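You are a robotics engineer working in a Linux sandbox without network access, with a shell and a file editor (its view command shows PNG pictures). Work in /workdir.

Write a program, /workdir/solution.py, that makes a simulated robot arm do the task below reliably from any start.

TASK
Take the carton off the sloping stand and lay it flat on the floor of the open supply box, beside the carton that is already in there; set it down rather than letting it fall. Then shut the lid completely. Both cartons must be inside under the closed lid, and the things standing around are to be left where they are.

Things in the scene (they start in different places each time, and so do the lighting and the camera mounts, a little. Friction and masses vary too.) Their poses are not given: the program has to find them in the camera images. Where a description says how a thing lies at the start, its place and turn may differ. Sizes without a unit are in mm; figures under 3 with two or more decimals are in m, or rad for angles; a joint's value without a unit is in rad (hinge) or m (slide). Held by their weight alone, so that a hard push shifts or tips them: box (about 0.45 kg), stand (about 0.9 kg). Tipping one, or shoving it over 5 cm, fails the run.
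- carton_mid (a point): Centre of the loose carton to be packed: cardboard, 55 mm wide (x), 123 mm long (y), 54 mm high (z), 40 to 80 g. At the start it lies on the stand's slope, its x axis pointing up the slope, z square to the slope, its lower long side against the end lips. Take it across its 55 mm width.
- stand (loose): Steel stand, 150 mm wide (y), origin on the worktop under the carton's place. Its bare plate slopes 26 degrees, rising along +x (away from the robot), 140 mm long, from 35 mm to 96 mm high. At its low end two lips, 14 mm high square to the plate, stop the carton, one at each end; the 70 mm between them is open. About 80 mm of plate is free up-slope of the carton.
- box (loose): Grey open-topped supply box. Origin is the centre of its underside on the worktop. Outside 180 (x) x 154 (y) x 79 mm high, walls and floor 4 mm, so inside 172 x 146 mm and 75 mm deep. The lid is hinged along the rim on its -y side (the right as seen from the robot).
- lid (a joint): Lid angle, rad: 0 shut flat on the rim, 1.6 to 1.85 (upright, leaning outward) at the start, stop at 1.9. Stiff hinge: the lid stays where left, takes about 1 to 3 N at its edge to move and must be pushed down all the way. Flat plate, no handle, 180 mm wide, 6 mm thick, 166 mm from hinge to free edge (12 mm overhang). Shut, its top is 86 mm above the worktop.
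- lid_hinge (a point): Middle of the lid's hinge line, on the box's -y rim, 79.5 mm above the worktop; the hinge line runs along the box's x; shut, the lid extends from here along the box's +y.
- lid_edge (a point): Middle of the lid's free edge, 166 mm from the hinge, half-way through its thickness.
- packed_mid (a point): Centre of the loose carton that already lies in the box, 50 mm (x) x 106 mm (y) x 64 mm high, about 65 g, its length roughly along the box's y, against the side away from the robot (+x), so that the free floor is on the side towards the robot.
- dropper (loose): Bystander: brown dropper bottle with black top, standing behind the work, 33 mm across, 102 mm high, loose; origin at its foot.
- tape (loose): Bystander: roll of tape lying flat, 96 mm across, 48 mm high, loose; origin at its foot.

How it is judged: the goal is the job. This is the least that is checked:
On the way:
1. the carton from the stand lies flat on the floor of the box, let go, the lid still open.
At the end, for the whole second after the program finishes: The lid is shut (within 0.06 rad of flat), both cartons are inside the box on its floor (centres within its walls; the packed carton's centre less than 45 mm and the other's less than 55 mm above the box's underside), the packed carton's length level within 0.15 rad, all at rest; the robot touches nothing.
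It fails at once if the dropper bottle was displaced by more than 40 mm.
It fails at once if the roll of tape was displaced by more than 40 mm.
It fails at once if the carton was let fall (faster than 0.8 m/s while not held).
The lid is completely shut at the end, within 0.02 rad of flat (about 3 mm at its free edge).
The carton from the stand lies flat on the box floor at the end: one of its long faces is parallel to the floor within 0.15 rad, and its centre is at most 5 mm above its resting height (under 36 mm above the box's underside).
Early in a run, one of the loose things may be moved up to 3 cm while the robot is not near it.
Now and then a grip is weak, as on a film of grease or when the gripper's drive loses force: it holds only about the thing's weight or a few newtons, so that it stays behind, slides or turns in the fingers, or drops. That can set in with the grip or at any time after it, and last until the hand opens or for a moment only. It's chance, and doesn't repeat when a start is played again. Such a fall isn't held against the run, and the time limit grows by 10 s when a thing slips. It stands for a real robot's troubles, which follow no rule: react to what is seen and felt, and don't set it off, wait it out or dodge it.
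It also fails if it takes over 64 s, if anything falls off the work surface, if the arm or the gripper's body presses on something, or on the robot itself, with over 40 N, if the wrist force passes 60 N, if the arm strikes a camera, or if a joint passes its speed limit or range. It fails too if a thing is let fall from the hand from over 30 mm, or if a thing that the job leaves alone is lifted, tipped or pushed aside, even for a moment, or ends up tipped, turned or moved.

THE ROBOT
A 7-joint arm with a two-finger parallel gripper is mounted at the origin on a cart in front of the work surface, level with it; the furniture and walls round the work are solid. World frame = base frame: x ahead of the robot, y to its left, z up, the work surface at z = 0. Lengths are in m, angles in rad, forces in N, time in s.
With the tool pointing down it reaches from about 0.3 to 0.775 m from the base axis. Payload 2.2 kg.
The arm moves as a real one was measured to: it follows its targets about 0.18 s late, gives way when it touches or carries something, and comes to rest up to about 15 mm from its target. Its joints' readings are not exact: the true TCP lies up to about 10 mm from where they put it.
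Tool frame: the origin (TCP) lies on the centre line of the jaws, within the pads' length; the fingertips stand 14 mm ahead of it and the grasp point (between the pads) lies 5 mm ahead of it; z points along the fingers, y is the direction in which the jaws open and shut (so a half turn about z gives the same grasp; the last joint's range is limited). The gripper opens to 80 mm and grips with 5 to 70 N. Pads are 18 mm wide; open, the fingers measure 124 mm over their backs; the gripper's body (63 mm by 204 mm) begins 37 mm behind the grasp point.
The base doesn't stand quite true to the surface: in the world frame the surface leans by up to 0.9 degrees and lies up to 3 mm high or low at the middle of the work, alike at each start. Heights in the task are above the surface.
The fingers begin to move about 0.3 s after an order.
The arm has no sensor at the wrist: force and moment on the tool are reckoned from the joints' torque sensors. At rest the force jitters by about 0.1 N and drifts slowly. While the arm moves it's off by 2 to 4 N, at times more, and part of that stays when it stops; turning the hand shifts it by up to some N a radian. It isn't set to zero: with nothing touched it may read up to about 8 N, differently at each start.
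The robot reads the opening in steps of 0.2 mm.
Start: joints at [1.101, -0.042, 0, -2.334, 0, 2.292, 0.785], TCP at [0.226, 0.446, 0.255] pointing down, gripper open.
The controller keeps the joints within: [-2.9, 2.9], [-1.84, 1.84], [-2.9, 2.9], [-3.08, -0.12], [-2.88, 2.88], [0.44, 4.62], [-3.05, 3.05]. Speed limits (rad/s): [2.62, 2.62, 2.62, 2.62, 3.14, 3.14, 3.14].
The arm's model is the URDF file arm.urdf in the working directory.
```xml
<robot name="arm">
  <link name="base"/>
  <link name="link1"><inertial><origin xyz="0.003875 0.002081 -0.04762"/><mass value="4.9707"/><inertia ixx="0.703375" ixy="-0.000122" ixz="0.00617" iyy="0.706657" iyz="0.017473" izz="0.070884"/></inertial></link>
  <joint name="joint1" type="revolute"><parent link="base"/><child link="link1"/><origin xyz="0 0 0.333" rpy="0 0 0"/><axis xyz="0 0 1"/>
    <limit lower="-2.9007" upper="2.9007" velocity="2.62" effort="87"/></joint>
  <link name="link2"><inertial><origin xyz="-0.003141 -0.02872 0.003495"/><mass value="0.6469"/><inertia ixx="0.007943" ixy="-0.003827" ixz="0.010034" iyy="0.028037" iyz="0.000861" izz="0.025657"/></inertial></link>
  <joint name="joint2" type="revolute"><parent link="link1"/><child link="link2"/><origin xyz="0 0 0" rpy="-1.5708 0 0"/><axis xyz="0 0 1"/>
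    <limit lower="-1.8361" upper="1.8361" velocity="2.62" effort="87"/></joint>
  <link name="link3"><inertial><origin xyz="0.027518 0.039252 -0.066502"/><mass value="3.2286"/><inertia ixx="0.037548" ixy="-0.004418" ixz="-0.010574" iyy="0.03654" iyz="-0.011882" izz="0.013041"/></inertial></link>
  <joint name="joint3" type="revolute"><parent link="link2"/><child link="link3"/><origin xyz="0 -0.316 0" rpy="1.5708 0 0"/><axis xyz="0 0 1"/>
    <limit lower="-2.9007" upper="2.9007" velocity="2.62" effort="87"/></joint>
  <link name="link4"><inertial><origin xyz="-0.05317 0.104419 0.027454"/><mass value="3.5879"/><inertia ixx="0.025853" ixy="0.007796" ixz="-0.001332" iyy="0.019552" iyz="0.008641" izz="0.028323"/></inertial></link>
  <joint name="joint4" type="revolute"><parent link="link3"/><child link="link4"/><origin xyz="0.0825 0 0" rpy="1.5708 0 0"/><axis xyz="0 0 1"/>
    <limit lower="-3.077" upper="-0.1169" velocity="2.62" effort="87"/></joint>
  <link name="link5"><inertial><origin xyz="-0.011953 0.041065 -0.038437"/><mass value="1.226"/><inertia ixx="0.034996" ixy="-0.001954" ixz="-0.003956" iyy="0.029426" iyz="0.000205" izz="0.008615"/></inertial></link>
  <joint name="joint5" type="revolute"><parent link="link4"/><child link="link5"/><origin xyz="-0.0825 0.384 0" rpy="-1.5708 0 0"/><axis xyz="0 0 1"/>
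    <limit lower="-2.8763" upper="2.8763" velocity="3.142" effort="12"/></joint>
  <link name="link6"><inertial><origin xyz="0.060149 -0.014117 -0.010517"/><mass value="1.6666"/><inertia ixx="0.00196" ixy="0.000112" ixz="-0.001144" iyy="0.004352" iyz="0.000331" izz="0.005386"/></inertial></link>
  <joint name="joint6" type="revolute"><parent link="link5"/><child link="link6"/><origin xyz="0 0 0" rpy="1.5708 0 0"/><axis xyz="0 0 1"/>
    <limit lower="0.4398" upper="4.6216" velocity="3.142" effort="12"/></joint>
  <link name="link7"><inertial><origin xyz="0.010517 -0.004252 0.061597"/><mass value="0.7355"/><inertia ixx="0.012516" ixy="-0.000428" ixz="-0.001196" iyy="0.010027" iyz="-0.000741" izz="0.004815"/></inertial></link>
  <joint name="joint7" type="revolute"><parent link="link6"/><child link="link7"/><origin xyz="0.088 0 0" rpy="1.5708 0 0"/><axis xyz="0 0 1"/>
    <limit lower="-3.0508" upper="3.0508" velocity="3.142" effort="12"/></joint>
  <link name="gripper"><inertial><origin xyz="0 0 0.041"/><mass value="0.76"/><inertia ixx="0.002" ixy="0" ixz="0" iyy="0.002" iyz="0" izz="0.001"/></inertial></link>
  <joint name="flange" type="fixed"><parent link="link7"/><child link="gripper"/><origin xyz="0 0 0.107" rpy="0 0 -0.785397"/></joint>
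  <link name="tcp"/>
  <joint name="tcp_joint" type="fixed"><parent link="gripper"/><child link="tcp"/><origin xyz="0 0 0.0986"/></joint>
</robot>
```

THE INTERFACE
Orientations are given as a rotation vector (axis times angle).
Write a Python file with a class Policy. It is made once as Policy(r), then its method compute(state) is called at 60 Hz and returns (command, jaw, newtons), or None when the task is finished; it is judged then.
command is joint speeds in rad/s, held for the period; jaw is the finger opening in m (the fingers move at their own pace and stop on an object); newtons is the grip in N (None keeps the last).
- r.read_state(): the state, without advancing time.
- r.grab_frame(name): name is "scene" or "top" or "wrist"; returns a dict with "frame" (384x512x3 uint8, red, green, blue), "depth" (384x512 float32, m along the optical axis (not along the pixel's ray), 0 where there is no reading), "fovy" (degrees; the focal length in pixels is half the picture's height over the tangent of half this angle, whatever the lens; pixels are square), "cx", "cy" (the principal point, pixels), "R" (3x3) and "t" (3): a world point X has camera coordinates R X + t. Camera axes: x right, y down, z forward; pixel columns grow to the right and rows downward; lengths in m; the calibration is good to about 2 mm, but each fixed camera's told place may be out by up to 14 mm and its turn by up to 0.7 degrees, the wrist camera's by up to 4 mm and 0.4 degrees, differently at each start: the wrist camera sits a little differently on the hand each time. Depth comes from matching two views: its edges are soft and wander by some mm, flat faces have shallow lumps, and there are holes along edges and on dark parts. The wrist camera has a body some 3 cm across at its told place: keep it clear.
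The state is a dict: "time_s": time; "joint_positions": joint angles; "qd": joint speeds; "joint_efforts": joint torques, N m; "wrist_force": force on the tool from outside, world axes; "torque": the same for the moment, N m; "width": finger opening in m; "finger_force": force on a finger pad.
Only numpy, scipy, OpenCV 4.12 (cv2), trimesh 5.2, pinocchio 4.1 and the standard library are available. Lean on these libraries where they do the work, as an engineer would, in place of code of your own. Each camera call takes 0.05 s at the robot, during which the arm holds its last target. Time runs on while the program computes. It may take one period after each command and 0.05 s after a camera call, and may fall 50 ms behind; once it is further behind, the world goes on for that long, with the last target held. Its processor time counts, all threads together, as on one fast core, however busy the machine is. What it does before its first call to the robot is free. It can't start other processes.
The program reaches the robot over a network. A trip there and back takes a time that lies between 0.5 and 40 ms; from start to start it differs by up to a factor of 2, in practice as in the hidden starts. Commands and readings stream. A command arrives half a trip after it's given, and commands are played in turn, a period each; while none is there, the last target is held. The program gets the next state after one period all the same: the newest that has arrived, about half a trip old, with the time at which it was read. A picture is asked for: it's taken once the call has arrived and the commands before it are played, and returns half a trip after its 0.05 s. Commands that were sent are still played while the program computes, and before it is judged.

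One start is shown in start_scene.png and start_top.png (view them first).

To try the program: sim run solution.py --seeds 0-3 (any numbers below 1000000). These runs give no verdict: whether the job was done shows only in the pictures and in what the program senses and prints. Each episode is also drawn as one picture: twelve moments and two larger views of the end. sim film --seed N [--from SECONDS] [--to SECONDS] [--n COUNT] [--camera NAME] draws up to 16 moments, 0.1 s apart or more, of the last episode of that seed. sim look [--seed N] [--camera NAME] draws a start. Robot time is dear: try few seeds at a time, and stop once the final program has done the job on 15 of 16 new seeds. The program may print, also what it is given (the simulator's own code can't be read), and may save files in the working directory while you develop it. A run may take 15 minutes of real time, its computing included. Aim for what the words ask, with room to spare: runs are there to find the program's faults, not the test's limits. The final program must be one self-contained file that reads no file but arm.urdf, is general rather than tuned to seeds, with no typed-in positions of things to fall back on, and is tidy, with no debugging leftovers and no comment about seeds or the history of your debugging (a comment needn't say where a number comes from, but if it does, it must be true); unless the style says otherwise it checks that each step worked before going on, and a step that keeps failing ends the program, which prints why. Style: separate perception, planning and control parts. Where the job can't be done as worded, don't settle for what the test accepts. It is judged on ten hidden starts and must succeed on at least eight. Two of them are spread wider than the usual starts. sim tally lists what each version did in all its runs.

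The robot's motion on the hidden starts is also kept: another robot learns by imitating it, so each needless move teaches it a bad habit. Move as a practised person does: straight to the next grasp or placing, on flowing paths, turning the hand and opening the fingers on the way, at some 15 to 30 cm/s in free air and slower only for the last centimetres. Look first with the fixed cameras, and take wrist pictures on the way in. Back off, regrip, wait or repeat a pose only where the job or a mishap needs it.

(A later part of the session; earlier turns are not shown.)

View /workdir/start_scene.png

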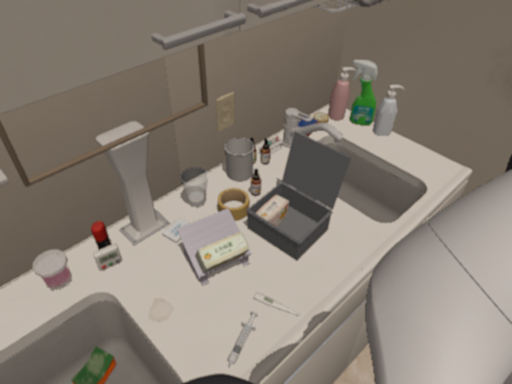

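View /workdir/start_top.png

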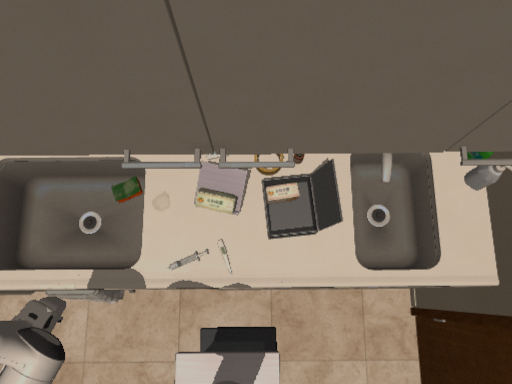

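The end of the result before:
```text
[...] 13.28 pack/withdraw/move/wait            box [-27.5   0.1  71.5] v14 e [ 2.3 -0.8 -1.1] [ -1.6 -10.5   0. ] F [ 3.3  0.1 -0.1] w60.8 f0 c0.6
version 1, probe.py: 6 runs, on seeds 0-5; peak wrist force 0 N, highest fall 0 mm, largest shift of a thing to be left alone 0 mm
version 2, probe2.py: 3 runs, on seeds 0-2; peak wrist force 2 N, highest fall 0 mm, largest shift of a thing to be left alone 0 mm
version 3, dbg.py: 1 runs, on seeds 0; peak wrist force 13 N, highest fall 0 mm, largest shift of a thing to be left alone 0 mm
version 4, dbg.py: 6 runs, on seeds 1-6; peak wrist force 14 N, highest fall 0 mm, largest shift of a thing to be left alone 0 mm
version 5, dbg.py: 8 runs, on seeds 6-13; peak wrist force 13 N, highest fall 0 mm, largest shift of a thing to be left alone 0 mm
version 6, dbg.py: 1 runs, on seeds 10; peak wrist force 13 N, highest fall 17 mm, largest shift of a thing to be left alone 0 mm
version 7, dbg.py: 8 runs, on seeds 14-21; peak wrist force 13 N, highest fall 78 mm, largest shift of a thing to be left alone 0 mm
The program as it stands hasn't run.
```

```bash
cd /workdir; sed -n 1,520p solution.py
```

```bash
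cd /workdir; sed -n '521,$p' solution.py
```

```text
"""Move a carton from a sloping stand into a supply box, then shut the lid.

Perception turns depth pictures into poses, planning turns poses into hand waypoints,
control makes the arm follow them, and Policy runs and checks the steps of the job.
Poses are pinocchio SE3 objects in the base frame; units are m, rad, N and s.
"""
import itertools
from collections import deque

import cv2
import numpy as np
import pinocchio as pin

cv2.setNumThreads(1)

DT = 1 / 60

# Cartons: origin at the centre, x across, y along, z up.
CARTON = np.array([0.055, 0.123, 0.055])
PACKED = np.array([0.050, 0.106, 0.064])
FACE_INSET = np.array([0.006, 0.004])       # a carton's flat face is this much smaller than its outline
STAND_SLOPE = np.radians(26)
STAND_HEIGHT = 0.074        # of the carton's centre as it rests against the lips

# Box: origin at the centre of its underside, hinge on the -y rim.
BOX_HALF = np.array([0.090, 0.077])
WALL = 0.004
RIM = 0.079
HINGE = np.array([0.0, -0.077, 0.0795])
LID_LENGTH = 0.166
LID_BACK = 0.0065           # from the hinge line to the lid's outer face

# Hand, in the tool frame.
JAW_OPEN = 0.080
FINGERTIP = 0.014
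PAD_CENTRE = 0.005
PAD_HEEL = -0.0055          # the pad's rear face
PAD_HALF_WIDTH = 0.009
FINGER_THICKNESS = 0.022
BODY_FRONT = -0.032
HAND_DOWN = np.array([[0.0, 1, 0], [1, 0, 0], [0, 0, -1]])   # jaws along x, camera on the +y side


class Mishap(Exception):
    """A step went wrong in a way that another try may mend."""


class Failure(Exception):
    """The job cannot be carried on."""


def pose(position=(0, 0, 0), turn=(0, 0, 0)):
    return pin.SE3(pin.exp3(np.array(turn, float)), np.array(position, float))


def hand_down(position):
    return pin.SE3(HAND_DOWN, np.array(position, float))


def raised(frame, height):
    return pose((0, 0, height)) * frame


def to_local(frame, points):
    return (points - frame.translation) @ frame.rotation


def to_world(frame, points):
    return points @ frame.rotation.T + frame.translation


def heading(frame):
    return np.arctan2(frame.rotation[1, 0], frame.rotation[0, 0])


def inside(frame, half_size, points):
    return (np.abs(to_local(frame, points)) < half_size).all(axis=-1)


def plane_frame(origin, normal):
    """The frame at origin whose z is normal, turned as little as possible."""
    rotation = pin.Quaternion.FromTwoVectors(np.array([0.0, 0, 1]), np.array(normal, float))
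    return pin.SE3(rotation.matrix(), np.array(origin, float))


def carton_symmetries(carton):
    return [carton * pose(turn=(0, quarter * np.pi / 2, 0)) * pose(turn=(0, 0, half * np.pi))
            for quarter in range(4) for half in range(2)]


def lid_frame(box, angle):
    """Origin on the hinge, y towards the free edge, z out of the outer face."""
    return box * pose(HINGE, (angle, 0, 0))


# ----------------------------------------------------------------------------------------
# Perception
# ----------------------------------------------------------------------------------------

class View:
    """A depth picture as a grid of world points with normals."""

    def __init__(self, frame, stride, tolerance, shift=(0, 0, 0)):
        self.tolerance = tolerance          # how far a flat face's points stray from it
        self.depth = cv2.medianBlur(frame["depth"], 3)
        rows, cols = self.depth.shape
        focal = rows / 2 / np.tan(np.radians(frame["fovy"]) / 2)
        self.intrinsics = np.array([[focal, 0, frame["cx"]], [0, focal, frame["cy"]], [0, 0, 1]])
        rotation = np.array(frame["R"], float).T
        self.camera = pin.SE3(rotation, np.array(shift) - rotation @ frame["t"])
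        self.ray_x = ((np.arange(cols) - frame["cx"]) / focal).astype(np.float32)[None, :]
        self.ray_y = ((np.arange(rows) - frame["cy"]) / focal).astype(np.float32)[:, None]

        depth = self.depth[::stride, ::stride]
        seen = np.dstack([self.ray_x[:, ::stride] * depth, self.ray_y[::stride] * depth, depth])
        self.points = to_world(self.camera, seen)
        step = cv2.morphologyEx(self.depth, cv2.MORPH_GRADIENT, np.ones((3, 3), np.uint8))
        self.valid = (depth > 0) & (step[::stride, ::stride] < 16 * depth / focal)

        normals = np.cross(cv2.Sobel(self.points, -1, 0, 1), cv2.Sobel(self.points, -1, 1, 0))
        self.normals = normals / (np.linalg.norm(normals, axis=2, keepdims=True) + 1e-12)
        agreement = np.linalg.norm(cv2.blur(self.normals, (3, 3)), axis=2)
        self.flat = self.valid & (agreement > 0.975)

    def without(self, frame, half_size):
        """The valid points away from a cuboid and from the blur round its outline."""
        hidden = inside(frame, half_size, self.points).astype(np.uint8)
        return self.valid & (cv2.dilate(hidden, np.ones((5, 5), np.uint8)) == 0)

    def evidence(self, plane, tolerance):
        """Two images: the pixels that lie on a plane, and those seen through it."""
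        local = plane.actInv(self.camera)
        a, b, c = local.rotation[2].astype(np.float32)
        height = self.depth * (a * self.ray_x + (b * self.ray_y + c)) + np.float32(local.translation[2])
        on = (np.abs(height) < tolerance) & (self.depth > 0)
        return on.astype(np.uint8), (height <= -tolerance).astype(np.uint8)

    def rectify(self, image, plane, cells, cell):
        """Resample an image on a grid (columns along x, rows along y) centred on a plane."""
        local = self.camera.actInv(plane)
        steps = local.rotation[:, :2] * cell
        corner = local.translation - steps @ (np.array(cells) - 1) / 2
        homography = self.intrinsics @ np.column_stack([steps, corner])
        return cv2.warpPerspective(image, homography, cells,
                                   flags=cv2.INTER_NEAREST | cv2.WARP_INVERSE_MAP)


def fixed_view(frame):
    return View(frame, stride=2, tolerance=0.005)


def wrist_view(frame, shift):
    return View(frame, stride=4, tolerance=0.0025, shift=shift)


def within_reach(points):
    return (points[..., 0] > 0.25) & (np.hypot(points[..., 0], points[..., 1]) < 0.82)


def wrist_mount_error(frame, tcp, width):
    """Where the finger pads are, less where the wrist camera sees them (tool frame)."""
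    view = View(frame, stride=2, tolerance=0.0025)
    x, y, z = to_local(tcp, view.points[view.valid]).T
    normals = view.normals[view.valid] @ tcp.rotation
    outward = np.abs(y) - width / 2
    near = (np.abs(x) < 0.015) & (z > -0.012) & (z < 0.008) & (np.abs(outward - 0.004) < 0.011)
    heel = near & (normals[:, 2] < -0.8) & (z < 0)
    flank = near & (normals[:, 0] > 0.8) & (x > 0.003)
    faces = [near & (side * y > 0) & (side * normals[:, 1] < -0.8) & (outward < 0.006) for side in (1, -1)]
    if min(part.sum() for part in (heel, flank, *faces)) < 10:
        return np.zeros(3)
    return np.array([PAD_HALF_WIDTH - np.median(x[flank]),
                     -(np.median(y[faces[0]]) + np.median(y[faces[1]])) / 2,
                     PAD_HEEL - np.median(z[heel])])


def find_worktop(view, box=None):
    """The worktop's frame. The floor of the box, if its pose is given, counts as well."""
    points = view.points[view.flat & (view.normals[..., 2] > 0.95)]
    points = points[(np.abs(points[:, 2]) < 0.035) & within_reach(points)]
    if len(points) < 100:
        return None
    points = points[::1 + len(points) // 2000]
    if box is not None:
        points[inside(box, (*BOX_HALF, RIM), points), 2] -= WALL
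    terms = np.column_stack([points[:, :2], np.ones(len(points))])
    plane = np.array([0, 0, np.median(points[:, 2])])
    for scale in view.tolerance * np.array([6, 3, 2, 1, 1, 1]):
        weight = np.clip(1 - ((terms @ plane - points[:, 2]) / scale) ** 2, 0, None)
        plane = np.linalg.lstsq(terms * weight[:, None], points[:, 2] * weight, rcond=None)[0]
    return plane_frame((0, 0, plane[2]), (-plane[0], -plane[1], 1))


def match_rectangle(view, plane, size, tolerance, slack, swing):
    """Fit a rectangular face within slack and swing of a frame; return (score, frame).

    Pixels on the plane count for it inside the outline and against it just outside, pixels
    seen through the plane count against it, and hidden parts count for nothing.
    """
    on, through = view.evidence(plane, tolerance)
    labels = on + 2 * through

    def best_place(frame, cell, slack):
        core = np.round(size / cell / 2 - 0.5).astype(int) * 2 + 1
        gap, border = (core + 2 * round(width / cell) for width in (0.004, 0.010))
        play = round(slack / cell)
        grid = view.rectify(labels, frame, tuple(map(int, border + 2 * play)), cell)
        hit, miss = (grid == 1).astype(np.float32), (grid == 2).astype(np.float32)

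        def total(image, window):
            sums = cv2.boxFilter(image, -1, tuple(map(int, window)), normalize=False)
            col, row = border // 2
            return sums[row:row + 2 * play + 1, col:col + 2 * play + 1]

        score = (total(hit - miss, core) / core.prod()
                 - 1.5 * (total(hit, border) - total(hit, gap)) / (border.prod() - gap.prod()))
        row, col = (np.argwhere(score > score.max() - 0.002).mean(axis=0) - play) * cell
        return score.max(), frame * pose((col, row, 0))

    coarse = [best_place(plane * pose(turn=(0, 0, angle)), 0.002, slack)
              for angle in np.arange(-swing, swing + 0.01, 0.06)]
    frame = max(coarse, key=lambda match: match[0])[1]
    angles = np.linspace(-0.045, 0.045, 5)
    scores = np.array([best_place(frame * pose(turn=(0, 0, angle)), 0.001, 0.004)[0] for angle in angles])
    weights = np.exp((scores - scores.max()) / 0.01)
    return best_place(frame * pose(turn=(0, 0, angles @ weights / weights.sum())), 0.001, 0.004)


def flat_patches(view, allowed):
    """Yield the flat patches among the allowed points, broadest first, as (frame, points)."""
    left = allowed & view.flat
    if not left.any():
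        return
    col, row, cols, rows = cv2.boundingRect(left.astype(np.uint8))
    left, points, normals = (a[row:row + rows, col:col + cols] for a in (left, view.points, view.normals))
    for _ in range(12):
        room = cv2.distanceTransform(np.pad(left, 1).astype(np.uint8), cv2.DIST_L1, 3)[1:-1, 1:-1]
        seed = np.unravel_index(room.argmax(), room.shape)
        if room[seed] < 2:
            return
        centre, normal = points[seed], normals[seed]
        for _ in range(3):
            level = np.abs(points @ normal - centre @ normal) < view.tolerance
            member = left & level & (normals @ normal > 0.9)
            member[seed] = True
            parts = cv2.connectedComponents(member.astype(np.uint8))[1]
            patch = parts == parts[seed]
            if patch.sum() < 20:
                break
            centre = points[patch].mean(axis=0)
            normal = np.linalg.eigh(np.cov(points[patch].T))[1][:, 0]
            normal *= np.sign(normal @ (view.camera.translation - centre))
        else:
            yield plane_frame(centre, normal), points[patch]
        left = left & (cv2.dilate(patch.astype(np.uint8), np.ones((3, 3), np.uint8)) == 0)


def lies_on(upper, lower):
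    """Whether one flat patch is the top of a carton that lies on another."""
    relative = lower.actInv(upper)
    return (relative.rotation[2, 2] > 0.98 and abs(relative.translation[2] - CARTON[2]) < 0.01
            and np.hypot(*relative.translation[:2]) < 0.13)


def find_carton(view, allowed, like):
    """The loose carton's pose from any of its long faces, or None; its axes named as in like."""
    best_score, best = 0.45, None
    patches = list(flat_patches(view, allowed))
    for plane, points in patches:
        if any(lies_on(other, plane) for other, _ in patches):
            continue
        outline = to_local(plane, points)[:, :2].astype(np.float32)
        centre, (across, along), degrees = cv2.minAreaRect(outline)
        if across > along:
            across, along, degrees = along, across, degrees + 90
        if not (0.022 < across < CARTON[0] and 0.05 < along < CARTON[1]):
            continue
        guess = plane * pose((*centre, 0), (0, 0, np.radians(degrees)))
        score, face = match_rectangle(view, guess, CARTON[:2] - FACE_INSET, view.tolerance,
                                      slack=(CARTON[1] - along) / 2 + 0.008, swing=0.12)
        if score > best_score:
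            best_score, best = score, face * pose((0, 0, -CARTON[2] / 2))
    if best is None:
        return None
    return max(carton_symmetries(best), key=lambda frame: np.trace(like.actInv(frame).rotation))


def find_held_carton(view, tcp):
    """The carton's pose in the tool frame, or None. The pads leave it only to slide and to pitch."""
    between_fingers = view.valid & inside(tcp, (0.095, CARTON[0] / 3, 0.05), view.points)
    for plane, points in flat_patches(view, between_fingers):
        top = tcp.actInv(plane)
        normal = top.rotation[:, 2]
        if len(points) < 300 or normal[2] > -0.6:
            continue
        face = pose(top.translation * (1, 0, 1), (0, np.arctan2(-normal[0], -normal[2]), 0)) * hand_down((0, 0, 0))
        _, along, height = to_local(tcp * face, view.points[between_fingers]).T
        end = np.percentile(along[np.abs(height) < view.tolerance], 99.5)
        return face * pose((0, end - (CARTON[1] - FACE_INSET[1]) / 2, -CARTON[2] / 2))
    return None


def match_plan(layers, guess, slack, swing):
    """The (x, y, yaw) within slack and swing of a guess at which a plan-view pattern fits best.

    Each layer is (points, areas). An area (weight, centre, half size) scores the grid cells
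    within it that hold any of the layer's points.
    """
    cell = 0.004
    play = round(slack / cell)
    half = play + max(round(max(np.abs(centre) + size) / cell) + 1
                      for _, areas in layers for _, centre, size in areas)
    matches = []
    for yaw in heading(guess) + np.arange(-swing, swing + 0.01, 0.06):
        turn = pose(turn=(0, 0, yaw)).rotation[:2, :2]
        score = np.zeros((2 * play + 1, 2 * play + 1), np.float32)
        for points, areas in layers:
            index = np.round((points[:, :2] - guess.translation[:2]) @ turn / cell).astype(int)
            index = index[(np.abs(index) <= half).all(axis=1)] + half
            plan = np.zeros((2 * half + 1, 2 * half + 1), np.float32)
            plan[index[:, 0], index[:, 1]] = 1
            for weight, centre, size in areas:
                rows, cols = (2 * int(extent / cell) + 1 for extent in size)
                row, col = (half - play + round(offset / cell) for offset in centre)
                sums = cv2.boxFilter(plan, -1, (cols, rows), normalize=False)
                score += weight * sums[row:row + len(score), col:col + len(score)]
        offset = (np.array(np.unravel_index(score.argmax(), score.shape)) - play) * cell
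        matches.append((score.max(), *(guess.translation[:2] + turn @ offset), yaw))
    return np.array(max(matches)[1:])


def find_carton_on_stand(view, allowed, worktop, guess, slack, swing):
    """A rough pose of the carton from the heights of its sloping top and of the plate, or None."""
    points = to_local(worktop, view.points[allowed & (view.normals[..., 2] > 0.7)])

    def between(low, high):
        return points[(points[:, 2] > low) & (points[:, 2] <= high)]

    carton_strip, plate_width = (0.013, CARTON[1] / 2), 0.075
    x, y, yaw = match_plan([
        (between(0.098, 0.120), [(3, (0, 0), carton_strip), (-1, (0, 0), (0.04, 0.09))]),
        (between(0.086, 0.098), [(1, (-0.024, 0), carton_strip), (1, (0.098, 0), (0.010, plate_width))]),
        (between(0.066, 0.086), [(1, (0.066, 0), (0.021, plate_width))]),
    ], worktop.actInv(guess), slack, swing)
    carton = pose((x, y, STAND_HEIGHT), (0, 0, yaw)) * pose(turn=(0, -STAND_SLOPE, 0))
    on_top = inside(carton * pose((0, 0, CARTON[2] / 2)), (*CARTON[:2] / 2, 0.008), points)
    return worktop * carton if on_top.sum() > 50 else None


def find_box(view, allowed, worktop, guess, slack, swing):
    """The open box's pose from its walls, the foot of its lid and the carton in it, or None."""
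    points = to_local(worktop, view.points[allowed])
    z = points[:, 2]
    facing_up = (view.flat & (view.normals[..., 2] > 0.8))[allowed]
    walls = points[(z > 0.015) & (z < RIM + 0.005) & (~facing_up | (z > RIM - 0.005))]
    lid = points[(z > RIM + 0.012) & (z < RIM + 0.045)]
    carton_top = points[facing_up & (np.abs(z - WALL - PACKED[2]) < 0.006)]
    place = match_plan([
        (walls, [(-1, (0, 0), BOX_HALF - 0.008), (1.3, (0, 0), BOX_HALF + 0.004), (-0.3, (0, 0), BOX_HALF + 0.025)]),
        (lid, [(0.7, (0, HINGE[1] - 0.004), (BOX_HALF[0], 0.009))]),
        (carton_top, [(0.6, (0, 0), BOX_HALF), (-0.5, (0, 0), BOX_HALF + 0.025)]),
    ], worktop.actInv(guess), slack, swing)
    place = refine_box(walls, worktop.actInv(view.camera.translation), place)
    return None if place is None else worktop * pose((*place[:2], 0), (0, 0, place[2]))


def refine_box(points, eye, place):
    """Least-squares (x, y, yaw) from wall points; None unless walls of both directions show."""
    midline = BOX_HALF - WALL / 2
    rows, likely_yaw = np.arange(len(points)), place[2]
    for scale in (0.010, 0.008, 0.006, 0.005, 0.005):
        frame = pose((*place[:2], 0), (0, 0, place[2]))
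        local = to_local(frame, points)
        axis = (np.abs(local[:, :2]) - midline).argmax(axis=1)
        across, along = local[rows, axis], local[rows, 1 - axis]
        wall = np.sign(across) * midline[axis]
        wall += np.sign(to_local(frame, eye)[axis] - wall) * WALL / 2 * (local[:, 2] < RIM - 0.003)
        weight = np.clip(1 - ((across - wall) / scale) ** 2, 0, None)
        support = np.bincount(axis, weight, 2)
        if support.min() < 15:
            return None
        weight /= np.sqrt(support[axis])
        slopes = np.column_stack([axis == 0, axis == 1, np.where(axis == 0, -along, along)])
        stiffness = 0.003                   # keeps the yaw when only short bits of wall show
        step = np.linalg.lstsq(np.vstack([slopes * weight[:, None], (0, 0, stiffness)]),
                               np.append((across - wall) * weight, stiffness * (likely_yaw - place[2])),
                               rcond=None)[0]
        place = place + np.append(frame.rotation[:2, :2] @ step[:2], step[2])
    return place


def packed_by_wall():
    """The packed carton as the task describes it, by the far wall, in the box frame."""
    return pose((BOX_HALF[0] - WALL - PACKED[0] / 2 - 0.012, 0, WALL + PACKED[2] / 2))


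def find_packed(view, box):
    """The packed carton's pose in the box frame, or None."""
    to_top = pose((0, 0, PACKED[2] / 2))
    score, top = match_rectangle(view, box * packed_by_wall() * to_top,
                                 PACKED[:2] - FACE_INSET, tolerance=0.0055, slack=0.03, swing=0.18)
    packed = box.actInv(top) * to_top.inverse()
    within_walls = (np.abs(packed.translation[:2]) < BOX_HALF - PACKED[:2] / 2).all()
    return packed if score > 0.2 and within_walls else None


def lid_angle(view, allowed, box):
    """The lid's angle from whichever of its faces shows, or None."""
    chosen = allowed & view.flat
    x, y, z = (to_local(box, view.points[chosen]) - HINGE).T
    normals = view.normals[chosen] @ box.rotation
    radius, angle = np.hypot(y, z), np.arctan2(z, y)
    outward = normals[:, 2] * np.cos(angle) - normals[:, 1] * np.sin(angle)
    on_lid = ((np.abs(x) < BOX_HALF[0]) & (radius > 0.05) & (radius < LID_LENGTH)
              & (angle > 0) & (angle < 2.1) & (np.abs(outward) > 0.9))
    inner = on_lid & (outward < 0)
    outer = on_lid & (outward > 0) & (radius > 0.138)       # beyond the raised label
    if max(inner.sum(), outer.sum()) < 40:
        return None
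    if inner.sum() > outer.sum():
        return np.median(angle[inner])
    return np.median(angle[outer] - np.arcsin(LID_BACK / radius[outer]))


class Scene:
    """What is known of the things, kept up to date from pictures."""

    def __init__(self):
        self.carton = None
        self.box = None
        self.packed = packed_by_wall()      # in the box frame
        self.lid = None

    def survey(self, view):
        """Find everything in a fixed camera's view; tell whether that worked."""
        worktop = find_worktop(view)
        if worktop is None:
            return False
        height = to_local(worktop, view.points)[..., 2]
        allowed = view.valid & within_reach(view.points) & (height > 0.01) & (height < 0.3)
        middle = pose(np.median(view.points[allowed], axis=0))
        box = find_box(view, allowed, worktop, middle, slack=0.36, swing=0.72)
        if box is None:
            return False
        packed, self.lid = find_packed(view, box), lid_angle(view, allowed, box)
        allowed &= ~inside(box, (*BOX_HALF + 0.01, 0.3), view.points)
        carton = find_carton_on_stand(view, allowed, worktop, middle, slack=0.36, swing=0.72)
        if carton is None or self.lid is None:
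            return False
        # A fixed camera's height and tilt are less sure than the worktop's, so level by the latter.
        self.box, self.carton = worktop.actInv(box), worktop.actInv(carton)
        if packed is not None:
            self.packed = packed
        return True

    def update_box(self, view, allowed, slack):
        """Correct the box and the packed carton from a wrist view; tell whether the box was seen."""
        worktop = find_worktop(view, self.box)
        if worktop is None:
            return False
        box = find_box(view, allowed, worktop, self.box, slack, swing=0.18 if slack > 0.02 else 0.0)
        if box is None:
            return False
        self.box = box
        return True

    def update_packed(self, view):
        packed = find_packed(view, self.box)
        if packed is not None:
            self.packed = packed

    def update_lid(self, view, allowed):
        """Measure the lid against the worktop in the same view; tell whether both were seen."""
        worktop = find_worktop(view, self.box)
        if worktop is None:
            return False
        box = worktop.actInv(self.box)
        angle = lid_angle(view, allowed, worktop * pose((*box.translation[:2], 0), (0, 0, heading(box))))
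        if angle is not None:
            self.lid = angle
        return angle is not None

    def update_carton(self, view, allowed, radius):
        """Look for the loose carton within radius of its last place; tell whether it was seen."""
        allowed = allowed & within_reach(view.points) & inside(self.carton, radius, view.points)
        allowed &= view.points[..., 2] > 0.025
        allowed &= ~inside(self.box * self.packed, PACKED / 2 + 0.004, view.points)
        carton = find_carton(view, allowed, self.carton)
        if carton is not None:
            self.carton = carton
        return carton is not None

    def carton_is_packed(self):
        carton = self.box.actInv(self.carton)
        level = np.abs(carton.rotation[2, [0, 2]]).max() > np.cos(0.11)
        return (level and carton.translation[2] < WALL + CARTON[2] / 2 + 0.004
                and (np.abs(carton.translation[:2]) < BOX_HALF - CARTON[0] / 2).all())


# ----------------------------------------------------------------------------------------
# Planning
# ----------------------------------------------------------------------------------------

FAST, BRISK, EASY, STEADY, CREEP = 0.28, 0.21, 0.16, 0.12, 0.03     # speeds of the hand
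PAD_SINK = 0.0105           # the pads' centre below the carton's top; deeper, the hand would meet the rim
LID_PUSH_X = -0.01          # where the lid is pushed: along the hinge from its middle
LID_PRESS_RADIUS = 0.120    # and, at the last, out from the hinge


def backed_off(tcp, distance):
    return tcp * pose((0, 0, -distance))


def plan_approach(start, carton):
    """Waypoints that curve from start into the line of the grasp, ending where the carton is in view."""
    over = carton * hand_down((0, 0, CARTON[2] / 2))
    back = over.actInv(start.translation) * (1, 1, 0)
    back /= np.linalg.norm(back)
    return [backed_off(over, height) * pose(aside * back) for height, aside in ((0.145, 0.07), (0.125, 0.025), (0.100, 0.0))]
```

```text

def plan_search(box, carton, grasp):
    """Poses from which the wrist camera overlooks where the carton was, all clear of the lid."""
    x, y, _ = box.actInv(carton.translation)
    views = [box * hand_down((x, max(y + aside, 0.01), height))
             for height, aside in ((0.20, 0.0), (0.27, 0.07), (0.27, -0.07))]
    if grasp is not None and np.linalg.norm((carton.translation - grasp.translation)[:2]) < 0.06:
        views.insert(0, backed_off(grasp, 0.10))
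    return views


def box_outline(box, angle):
    """Points along the rim and over the lid, which a picture may show only in part."""
    x, y = (grid.ravel() for grid in np.meshgrid(np.linspace(-1, 1, 31), np.linspace(-1, 1, 31)))
    rim = np.column_stack([x * (BOX_HALF[0] - WALL / 2), y * (BOX_HALF[1] - WALL / 2), np.full_like(x, RIM)])
    lid = np.column_stack([x * BOX_HALF[0], (y + 1) * LID_LENGTH / 2, np.zeros_like(x)])
    return np.vstack([to_world(box, rim[np.maximum(abs(x), abs(y)) == 1]),
                      to_world(lid_frame(box, angle), lid)])


def hand_hits(tcp, opening, obstacles):
    """How many obstacle points the hand sweeps through as it advances along its fingers to tcp."""
    x, y, z = to_local(tcp, obstacles).T
    outward = np.abs(y) - opening / 2
    finger = (np.abs(x) < 0.012) & (outward > 0) & (z < FINGERTIP + 0.002) & (
        outward < np.interp(z, (-0.023, FINGERTIP), (FINGER_THICKNESS, 0.013)))
    body = (np.abs(x) < 0.035) & (np.abs(y) < 0.105) & (z < BODY_FRONT + 0.003)
    camera = (x > 0) & (x < 0.092) & (np.abs(y) < 0.025) & (z < -0.058)
    wrist = (np.hypot(x, y) < 0.055) & (z < -0.09)
    return np.count_nonzero(finger | body | camera | wrist)


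def plan_grasp(carton, obstacles):
    """The plainest free grasp across the carton, as (tcp in the carton frame, opening), or None."""
    obstacles = obstacles[inside(carton, 0.3, obstacles) & ~inside(carton, CARTON / 2 + 0.004, obstacles)]
    options = []
    for face in carton_symmetries(carton):
        if face.rotation[2, 2] < 0.3 or not -2.0 < heading(face) < 1.4:
            continue
        for shift, pitch, opening in itertools.product((0, 0.015, -0.015, 0.03, -0.03),
                                                       (0, 0.25, -0.25, 0.5, -0.5), (JAW_OPEN, 0.064)):
            tcp = (face * pose((0, shift, CARTON[2] / 2 - PAD_SINK), (pitch, 0, 0))
                   * hand_down((0, 0, PAD_CENTRE)))
            lean = np.arccos(np.clip(-tcp.rotation[2, 2], -1, 1))
            if lean < 0.85:
                cost = lean + 3 * abs(pitch) + 25 * (abs(shift) + JAW_OPEN - opening) + 0.3 * abs(heading(face))
                options.append((cost, tcp, opening))
    for _, tcp, opening in sorted(options, key=lambda option: option[0]):
        if hand_hits(tcp, opening, obstacles) <= 3:
            return carton.actInv(tcp), opening
    return None


def plan_placing(box, packed, held):
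    """Where the hand lays the held carton flat, and the play on either side of the fingers."""
    near_face = min(packed.act(np.array([-PACKED[0] / 2, end * PACKED[1] / 2, 0]))[0] for end in (-0.5, 0.5))
    near_wall = WALL - BOX_HALF[0]
    play = (near_face - near_wall - CARTON[0]) / 2 - FINGER_THICKNESS + 0.001
    x = near_wall + FINGER_THICKNESS + CARTON[0] / 2 + np.clip(play, 0.002, 0.02)
    pad_height = held.actInv(np.array([0, 0, PAD_CENTRE]))[2] + CARTON[2] / 2
    return box * hand_down((x, -held.translation[0], WALL + pad_height + PAD_CENTRE)), play


def above_rim(box, tcp, held, clearance):
    """The pose straight above tcp at which the held carton clears the rim."""
    hang = held.translation[2] + np.abs(held.rotation[2]) @ CARTON / 2
    return backed_off(tcp, RIM + clearance + hang - box.actInv(tcp.translation)[2])


def lid_touch(box, angle, radius):
    """The pose at which the shut fingertips' leading edge meets the lid's outer face."""
    point = lid_frame(pose(), angle).act(np.array([LID_PUSH_X, radius, LID_BACK]))
    return box * hand_down(point + (0, -PAD_HALF_WIDTH, FINGERTIP))


def plan_lid_reach(box, angle):
    """Waypoints over the lid's free edge, to where the hand can go down behind it."""
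    edge = lid_frame(pose(), angle).act(np.array([LID_PUSH_X, LID_LENGTH, 0]))
    return [box * hand_down(edge + (0, aside, FINGERTIP + height))
            for aside, height in ((0.045, 0.018), (0.020, 0.030), (-0.020, 0.030), (-0.040, 0.014))]


def plan_lid_sweep(box, angle):
    """Waypoints from just behind the free edge until the lid is nearly shut.

    The fingertips draw towards the hinge as they push, so that their drag holds the box down.
    """
    start = angle + 0.15
    outermost = np.clip((LID_LENGTH * np.sin(angle) - 0.012) / np.sin(start), 0.135, LID_LENGTH)
    angles = np.linspace(start, 0.15, 16)
    radii = np.interp(angles / start, (0, 0.42, 0.72, 1), (LID_PRESS_RADIUS, 0.124, 0.133, outermost))
    return [lid_touch(box, *point) for point in zip(angles, radii)]


# ----------------------------------------------------------------------------------------
# Control
# ----------------------------------------------------------------------------------------

class Arm:
    """Leads the TCP along straight legs, rounds the corners, and makes up for the arm's softness.

    A lead point runs to the goal at a steady speed. Averaging its trail gives the reference,
    and lagging that gives the motion expected of the arm. Poses are handled as six numbers:
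    the position, and the hand's two tilts and its twist. These are taken relative to the
    hand's bearing from the base, which keeps the wrist from swinging round on the way.
    """

    LOWER = np.array([-2.9, -1.84, -2.9, -3.08, -2.88, 0.44, -3.05]) + 0.02
    UPPER = np.array([2.9, 1.84, 2.9, -0.12, 2.88, 4.62, 3.05]) - 0.02
    JOINT_SPEED = 2.0
    LEVER = 0.25                # a turn of 1 rad takes as long as a move of this length
    DAMPING = np.repeat([1e-4, 0.05], 3)    # near a singular wrist the turn lags, not the position
    LAGS = np.array([0.06, 0.06, 0.095])

    # A spring, damper and friction model of the arm, fitted to logged free moves.
    TOOL_SPRING = np.repeat([425.0, 10.0], 3)
    TOOL_DAMPER = np.repeat([37.0, 3.0], 3)
    JOINT_SPRING = np.array([44, 33, 55, 27.5, 38.5, 27.5, 11])
    JOINT_DAMPER = np.array([6.6, 10, 8.3, 8.3, 5, 3.3, 1.7])
    FRICTION = np.array([0.85, 0.7, 0.7, 1.3, 1.0, 0.4, 0.5])

    GAIN, TRIM_RATE, TRIM_LIMIT, DEAD_BAND = 0.6, 2.0, 0.06, 0.0007

    def __init__(self):
        self.model = pin.buildModelFromUrdf("arm.urdf")
        self.data = self.model.createData()
        self.frame = self.model.getFrameId("tcp")
        self.kernel = np.hanning(22)[1:-1] / np.hanning(22).sum()

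    def start(self, state):
        self.target = np.array(state["joint_positions"], float)     # the sum of the commands so far
        self.stages = np.tile(self.target, (4, 1))                  # reference joints, then ever more lagged
        self.time = state["time_s"]
        self.tcp = self.forward(self.target)
        self.lead = self.goal = self.reference = self.numbers(self.tcp)
        self.trail = deque([self.lead] * len(self.kernel), len(self.kernel))
        self.posture, self.error, self.trim = np.zeros((3, 7))
        self.speed = 0.0
        self.trimming = True

    @staticmethod
    def numbers(tcp):
        x, y, _ = tcp.translation
        turn = pin.rpy.rotate("z", -np.arctan2(y, x)) @ tcp.rotation @ HAND_DOWN.T
        return np.append(tcp.translation, -pin.rpy.matrixToRpy(turn.T))

    @staticmethod
    def rotation(numbers):
        bearing = np.arctan2(numbers[1], numbers[0])
        return pin.rpy.rotate("z", bearing) @ pin.rpy.rpyToMatrix(-numbers[3:]).T @ HAND_DOWN

    def forward(self, joints):
        pin.framesForwardKinematics(self.model, self.data, joints)
        return self.data.oMf[self.frame].copy()

    def jacobian(self, joints):
        return pin.computeFrameJacobian(self.model, self.data, joints, self.frame, pin.LOCAL_WORLD_ALIGNED)

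    def head_for(self, goal, speed):
        self.goal, self.speed = self.numbers(goal), speed

    def lead_arrived(self):
        return np.array_equal(self.lead, self.goal)

    def distance_left(self):
        return np.linalg.norm(self.goal[:3] - self.tcp.translation)

    def halt(self):
        """Stop, and ease off to where the hand is."""
        self.trail.extend([self.reference] * len(self.kernel))
        self.lead = self.goal = self.numbers(self.tcp)

    def sense(self, state):
        joints = np.array(state["joint_positions"], float)
        self.tcp = self.forward(joints)
        elapsed, self.time = state["time_s"] - self.time, state["time_s"]
        for _ in range(min(round(elapsed / DT), 30)):
            self.stages[1:] -= np.diff(self.stages, axis=0) * DT / self.LAGS[:, None]
        self.error += 0.4 * (self.stages[-1] - joints - self.error)

    def command(self):
        """Joint speeds for the next period."""
        way = self.goal - self.lead
        length = max(np.linalg.norm(way[:3]), self.LEVER * np.linalg.norm(way[3:]))
        self.lead = self.goal if length <= self.speed * DT else self.lead + way * self.speed * DT / length
        self.trail.append(self.lead)
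        self.reference = self.kernel @ np.array(self.trail)
        self.stages[0] += self.limited(self.inverse_step(self.stages[0], self.reference, self.posture))
        if self.trimming:
            excess = self.error - np.clip(self.error, -self.DEAD_BAND, self.DEAD_BAND)
            self.trim = np.clip(self.trim + self.TRIM_RATE * excess * DT, -self.TRIM_LIMIT, self.TRIM_LIMIT)
        wanted = np.clip(self.feed_forward() + self.GAIN * self.error + self.trim, self.LOWER, self.UPPER)
        step = self.limited(0.6 * (wanted - self.target))
        self.target = self.target + step
        return step / DT

    def limited(self, step):
        return step / max(1, np.abs(step).max() / (self.JOINT_SPEED * DT))

    def inverse_step(self, joints, numbers, posture):
        """A damped least-squares step towards a pose, whose spare freedom leans towards posture."""
        now = self.forward(joints)
        offset = np.append(numbers[:3] - now.translation, pin.log3(self.rotation(numbers) @ now.rotation.T))
        jacobian = self.jacobian(joints)
        inverse = jacobian.T @ np.linalg.inv(jacobian @ jacobian.T + np.diag(self.DAMPING))
        lean = min(12.0 * np.linalg.norm(offset[:3]), 0.5) * (posture - joints) * (0, 0, 1, 0, 1, 0, 0)
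        return lean + inverse @ (offset - jacobian @ lean)

    def prepare_for(self, tcp):
        """From now on, work the elbow and wrist towards a posture that suits a pose further on."""
        numbers = self.numbers(tcp)
        self.posture = np.array([np.arctan2(numbers[1], numbers[0]), 0.5, 0, -2.2, 0, 2.7, -0.8])
        for _ in range(25):
            self.posture += 0.8 * self.inverse_step(self.posture, numbers, np.zeros(7))

    def feed_forward(self):
        """The joint target whose spring force drives the arm along the expected motion."""
        joints = self.stages[2]
        early_speed, speed = -np.diff(self.stages[:3], axis=0) / self.LAGS[:2, None]
        jacobian = self.jacobian(joints)
        spring = jacobian.T * self.TOOL_SPRING @ jacobian + np.diag(self.JOINT_SPRING)
        damper = jacobian.T * self.TOOL_DAMPER @ jacobian + np.diag(self.JOINT_DAMPER)
        inertia = pin.crba(self.model, self.data, joints)
        torque = (inertia @ (early_speed - speed) / self.LAGS[1] + damper @ speed
                  + self.FRICTION * np.tanh((speed + 3 * self.error) / 0.015))
        return joints + np.linalg.solve(spring, torque)


# ----------------------------------------------------------------------------------------
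# The job
# ----------------------------------------------------------------------------------------

class Policy:
    """Runs the steps. Each is a generator that yields once per control period."""

    GRIP_FORCE = 30.0
    BUMP_FORCE = 22.0
    CARRY_CLEARANCE = 0.03                  # of the carton over the rim
    PACKING_TRIES, LID_TRIES = 5, 3

    def __init__(self, r):
        self.robot = r
        self.arm = Arm()
        self.scene = Scene()
        self.jaw, self.grip = JAW_OPEN, self.GRIP_FORCE
        self.held = None                    # the carton's pose in the tool frame while it is gripped
        self.grasp, self.opening = None, JAW_OPEN       # the hand's pose and opening for the latest grasp
        self.forces = deque(maxlen=4)
        self.steps = None

    def compute(self, state):
        self.state = state
        self.forces.append(np.array(state["wrist_force"], float))
        if self.steps is None:
            self.arm.start(state)
            self.free_force = self.force()
            self.steps = self.job()
        self.arm.sense(state)
        try:
            next(self.steps)
        except StopIteration:
            return None
        except Failure as failure:
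            print(f"Giving up: {failure}")
            return None
        return self.arm.command(), self.jaw, self.grip

    # Sensing and moving

    def force(self):
        return np.mean(self.forces, axis=0)

    def look(self):
        """A wrist view, and which of its points are neither the hand nor what it holds."""
        view = wrist_view(self.robot.grab_frame("wrist"), self.arm.tcp.rotation @ self.mount_error)
        tcp = view.camera * self.tcp_in_camera
        allowed = view.without(tcp * pose((0, 0, -0.02)), (0.035, 0.075, 0.038))
        if self.held is not None:
            held = find_held_carton(view, tcp)
            if held is not None:
                self.held = held
            allowed &= view.without(tcp * self.held, CARTON / 2 + 0.005)
        return view, allowed

    def wait(self, until, timeout):
        """Let time pass until a condition holds, watching for bumps and for a lost carton."""
        deadline = self.state["time_s"] + timeout
        while not until():
            if self.state["time_s"] > deadline:
                return False
            yield
            if self.held is not None and self.state["width"] < CARTON[0] - 0.012:
                self.scene.carton, self.held = self.arm.tcp * self.held, None
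                raise Mishap("the carton slipped out of the fingers")
            if np.linalg.norm(self.force() - self.free_force) > self.BUMP_FORCE:
                raise Mishap("the hand bumped into something")
        return True

    def pause(self, duration):
        yield from self.wait(lambda: False, duration)

    def move(self, goal, speed, until=lambda: False):
        """Lead the hand to goal. It is still on its way there when this returns, so legs flow together."""
        self.arm.head_for(goal, speed)
        yield from self.wait(lambda: self.arm.lead_arrived() or until(), np.inf)

    def arrive(self, distance):
        return (yield from self.wait(lambda: self.arm.distance_left() < distance, 1.5))

    # Steps

    def job(self):
        self.survey()
        yield from self.persist(self.pack, self.PACKING_TRIES)
        yield from self.persist(self.shut_lid, self.LID_TRIES)

    def persist(self, step, tries):
        for attempt in range(tries):
            try:
                return (yield from step(again=attempt > 0))
            except Mishap as mishap:
                print(f"{self.state['time_s']:.1f} s: {mishap}")
                self.arm.halt()
                self.arm.trimming = True
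                for _ in range(round(0.3 / DT)):
                    yield
        raise Failure(f"{step.__name__} went wrong {tries} times")

    def survey(self):
        frame = self.robot.grab_frame("wrist")
        self.mount_error = wrist_mount_error(frame, self.arm.tcp, self.state["width"])
        camera = wrist_view(frame, self.arm.tcp.rotation @ self.mount_error).camera
        self.tcp_in_camera = camera.actInv(self.arm.tcp)
        if not any(self.scene.survey(fixed_view(self.robot.grab_frame(name))) for name in ("scene", "top")):
            raise Failure("the fixed cameras do not show the box and the carton")

    def pack(self, again):
        if self.held is not None:
            yield from self.lift(self.arm.tcp)
        else:
            view, allowed = yield from (self.search() if again else self.approach())
            if self.scene.carton_is_packed():
                return
            yield from self.pick(view, allowed)
            yield from self.lift(self.grasp)
            yield from self.check_hold()
        yield from self.carry()
        yield from self.set_down()
        yield from self.withdraw()

    def approach(self):
        """Head for the carton as the fixed camera saw it, and find it again on the way."""
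        scene = self.scene
        surveyed = scene.carton.translation.copy()
        self.arm.prepare_for(scene.carton * hand_down((0, 0, CARTON[2] / 2)))
        for waypoint, speed in zip(plan_approach(self.arm.tcp, scene.carton), (FAST, FAST, BRISK)):
            yield from self.move(waypoint, speed)
        for _ in range(3):
            view, allowed = self.look()
            if scene.update_carton(view, allowed, radius=0.13):
                # The fixed camera's error at the carton is largely its error at the box too.
                error = np.clip((scene.carton.translation - surveyed) * (0.7, 0.5, 1), -0.015, 0.015)
                scene.box = pose(error) * scene.box
                return view, allowed
            yield from self.pause(0.2)
        raise Mishap("the carton is not where it was seen")

    def search(self):
        """Rise until the wrist camera overlooks the carton's last place, and find it."""
        scene, here = self.scene, self.arm.tcp
        yield from self.move(backed_off(here, max(0.02, RIM + 0.05 - here.translation[2])), BRISK)
        for viewpoint in plan_search(scene.box, scene.carton, self.grasp):
            self.arm.prepare_for(viewpoint)
            yield from self.move(viewpoint, BRISK, until=lambda: self.arm.tcp.translation[2] > RIM + 0.03)
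            self.jaw, self.grip = JAW_OPEN, self.GRIP_FORCE
            yield from self.wait(lambda: self.arm.distance_left() < 0.02 and self.state["width"] > 0.06, 3.0)
            view, allowed = self.look()
            over_box = inside(scene.box, (0.15, 0.15, 0.4), viewpoint.translation)
            if over_box and scene.update_box(view, allowed, slack=0.05):
                scene.update_packed(view)
                scene.update_lid(view, allowed)
            if scene.update_carton(view, allowed, radius=0.35):
                return view, allowed
        raise Failure("the carton is not to be seen lying on a long face")

    def pick(self, view, allowed):
        scene = self.scene
        plan = plan_grasp(scene.carton, np.vstack([view.points[allowed], box_outline(scene.box, scene.lid)]))
        if plan is None:
            raise Mishap("there is no room for the hand round the carton")
        grasp, self.opening = plan
        self.jaw = self.opening
        self.arm.prepare_for(scene.carton * grasp)
        yield from self.move(backed_off(scene.carton * grasp, 0.075), BRISK)
        yield from self.move(backed_off(scene.carton * grasp, 0.035), STEADY)
        if not scene.update_carton(*self.look(), radius=0.08):
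            raise Mishap("the carton has gone from under the hand")
        self.grasp = scene.carton * grasp
        yield from self.move(backed_off(self.grasp, 0.004), STEADY)
        yield from self.move(self.grasp, CREEP)

        firm = yield from self.close_fingers()
        if not firm:
            yield from self.let_go(self.opening, wide=True)
            firm = yield from self.close_fingers()
        if not firm or self.arm.distance_left() > 0.008:
            yield from self.let_go(self.opening)
            raise Mishap("the fingers did not get a firm hold")
        self.held = self.arm.tcp.actInv(scene.carton)

    def close_fingers(self):
        """Tell whether they have the carton's width between them, with their full force."""
        self.jaw, self.grip = 0.0, self.GRIP_FORCE
        yield from self.wait(lambda: self.state["width"] < CARTON[0] + 0.006, 1.5)
        self.arm.trimming = False
        firm = yield from self.wait(self.grip_is_firm, 0.3)
        self.arm.trimming = True
        return firm and abs(self.state["width"] - CARTON[0]) < 0.008

    def grip_is_firm(self):
        return self.state["finger_force"] > 0.8 * self.grip

    def over_place(self, clearance, aside=0.0):
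        place = plan_placing(self.scene.box, self.scene.packed, self.held)[0]
        return above_rim(self.scene.box, place, self.held, clearance) * pose((aside, 0, 0))

    def gate(self):
        """Where the carry ends until the box has been seen from near: short of it, away from the lid."""
        aside = self.over_place(0.0).actInv(self.arm.tcp.translation)[0]
        return self.over_place(self.CARRY_CLEARANCE, np.clip(aside, 0, 0.045))

    def lift(self, start):
        """Draw the carton clear of what it rests against, then up to the height for carrying."""
        clear = backed_off(start, 0.02)
        yield from self.move(clear, STEADY)
        yield from self.move(raised(clear, max(0, self.gate().translation[2] - clear.translation[2])), BRISK)

    def check_hold(self):
        """Set off, and put the carton back if it is seen to have slid in the fingers."""
        gripped = self.held
        self.arm.prepare_for(self.gate())
        self.arm.head_for(self.gate(), BRISK)
        yield from self.wait(lambda: self.arm.tcp.translation[2] > self.grasp.translation[2] + 0.025, 1.0)
        self.look()
        slip = gripped.actInv(self.held)
        if -slip.translation[2] > (0.005 if self.grip_is_firm() else 0.002) or abs(slip.rotation[2, 1]) > 0.15:
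            self.arm.halt()
            yield from self.move(backed_off(self.grasp, 0.03), STEADY)
            yield from self.press(self.grasp, reach=0.02, touch=4.0, limit=6.0)
            yield from self.let_go(self.opening)
            raise Mishap("the carton slid in the fingers, so it was put back")

    def carry(self):
        """Bring the carton over its place, correcting the box's pose on the way."""
        scene = self.scene
        gate = self.gate()
        yield from self.move(gate, BRISK, until=lambda: self.arm.distance_left() < 0.12)
        yield from self.move(gate, STEADY)
        for _ in range(3):
            view, allowed = self.look()
            if scene.update_box(view, allowed, slack=0.06):
                break
            yield from self.pause(0.2)
        else:
            raise Mishap("the box is not where it was seen")
        scene.update_packed(view)
        yield from self.move(self.over_place(0.024, aside=0.008), STEADY)
        yield from self.move(self.over_place(0.008), STEADY)
        yield from self.arrive(0.03)
        view, allowed = self.look()
        if scene.update_box(view, allowed, slack=0.04):
            scene.update_packed(view)
        mouth = self.over_place(0.003)
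        yield from self.move(mouth, STEADY)
        if not (yield from self.wait(lambda: np.hypot(*mouth.actInv(self.arm.tcp.translation)[:2]) < 0.012, 1.5)):
            raise Mishap("the carton did not come over its place")

    def press(self, target, reach, touch, limit):
        """Advance along the fingers to just past target, and return how far short of it the hand stopped.

        A force of touch stops the hand within reach of target, a force of limit anywhere.
        """
        before = self.force()

        def short():
            return -target.actInv(self.arm.tcp.translation)[2]

        def stopped():
            resistance = (before - self.force()) @ target.rotation[:, 2]
            return resistance > limit or (resistance > touch and short() < reach) or short() < -0.002

        yield from self.move(backed_off(target, 0.009), STEADY, stopped)
        yield from self.move(backed_off(target, -0.006), CREEP, stopped)
        yield from self.wait(stopped, 0.8)
        self.arm.halt()
        return short()

    def let_go(self, opening, wide=False):
        gripped = self.state["width"]
        if self.held is not None:
            self.scene.carton, self.held = self.arm.tcp * self.held, None
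        self.jaw, self.arm.trimming = opening, False
        enough = opening - 0.005 if wide else gripped + 0.002
        opened = yield from self.wait(lambda: self.state["width"] > enough, 1.5)
        self.arm.trimming = True
        if not opened:
            raise Failure("the fingers do not open")

    def set_down(self):
        place, play = plan_placing(self.scene.box, self.scene.packed, self.held)
        if abs(self.held.rotation[2, 1]) > 0.08:
            self.grip = self.GRIP_FORCE / 3     # lets the floor turn a tilted carton level
        short = yield from self.press(place, reach=0.004, touch=3.0, limit=10.0)
        if short > 0.007:
            self.grip = self.GRIP_FORCE
            raise Mishap("the carton was stopped above the floor")
        yield from self.let_go(self.state["width"] + np.clip(play, 0.005, 0.012))

    def withdraw(self):
        """Rise out of the box, and see on the way that the carton lies flat in it."""
        scene = self.scene
        x, y, _ = scene.box.actInv(self.arm.tcp.translation)
        yield from self.move(scene.box * hand_down((x, y, RIM)), STEADY)
        yield from self.move(scene.box * hand_down((x, max(y, 0), 0.23)), FAST)
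        view, allowed = self.look()
        scene.update_box(view, allowed, slack=0.02)
        scene.update_lid(view, allowed)
        if not (scene.update_carton(view, allowed, radius=0.1) and scene.carton_is_packed()):
            raise Mishap("the carton is not seen lying flat in the box")

    def shut_lid(self, again):
        scene = self.scene
        self.jaw, self.grip = 0.0, self.GRIP_FORCE
        if again and scene.lid > 0.3:
            yield from self.overlook_lid()
        if scene.lid > 0.3:
            for waypoint in plan_lid_reach(scene.box, scene.lid):
                yield from self.move(waypoint, BRISK)
            for index, waypoint in enumerate(plan_lid_sweep(scene.box, scene.lid)):
                yield from self.move(waypoint, STEADY if 0 < index < 4 else EASY)
        shut = lid_touch(scene.box, 0.0, LID_PRESS_RADIUS)
        yield from self.move(backed_off(shut, 0.006), STEADY)
        self.arm.head_for(backed_off(shut, -0.012), CREEP)
        yield from self.wait(lambda: self.force()[2] - self.free_force[2] > 10.0, 1.5)
        self.arm.halt()

        yield from self.move(backed_off(shut, 0.07), BRISK)
        yield from self.arrive(0.015)
        if not scene.update_lid(*self.look()) or scene.lid > 0.012:
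            raise Mishap("the lid is not seen shut")

    def overlook_lid(self):
        """Rise above the lid's sweep and measure where box and lid have got to."""
        scene = self.scene
        x, y, _ = scene.box.actInv(self.arm.tcp.translation)
        for waypoint in ((x, y, 0.29), (x, 0.0, 0.29)):
            yield from self.move(scene.box * hand_down(waypoint), BRISK)
            yield from self.arrive(0.02)
        view, allowed = self.look()
        scene.update_box(view, allowed, slack=0.04)
        if not scene.update_lid(view, allowed):
            raise Mishap("the lid is not to be seen")
```

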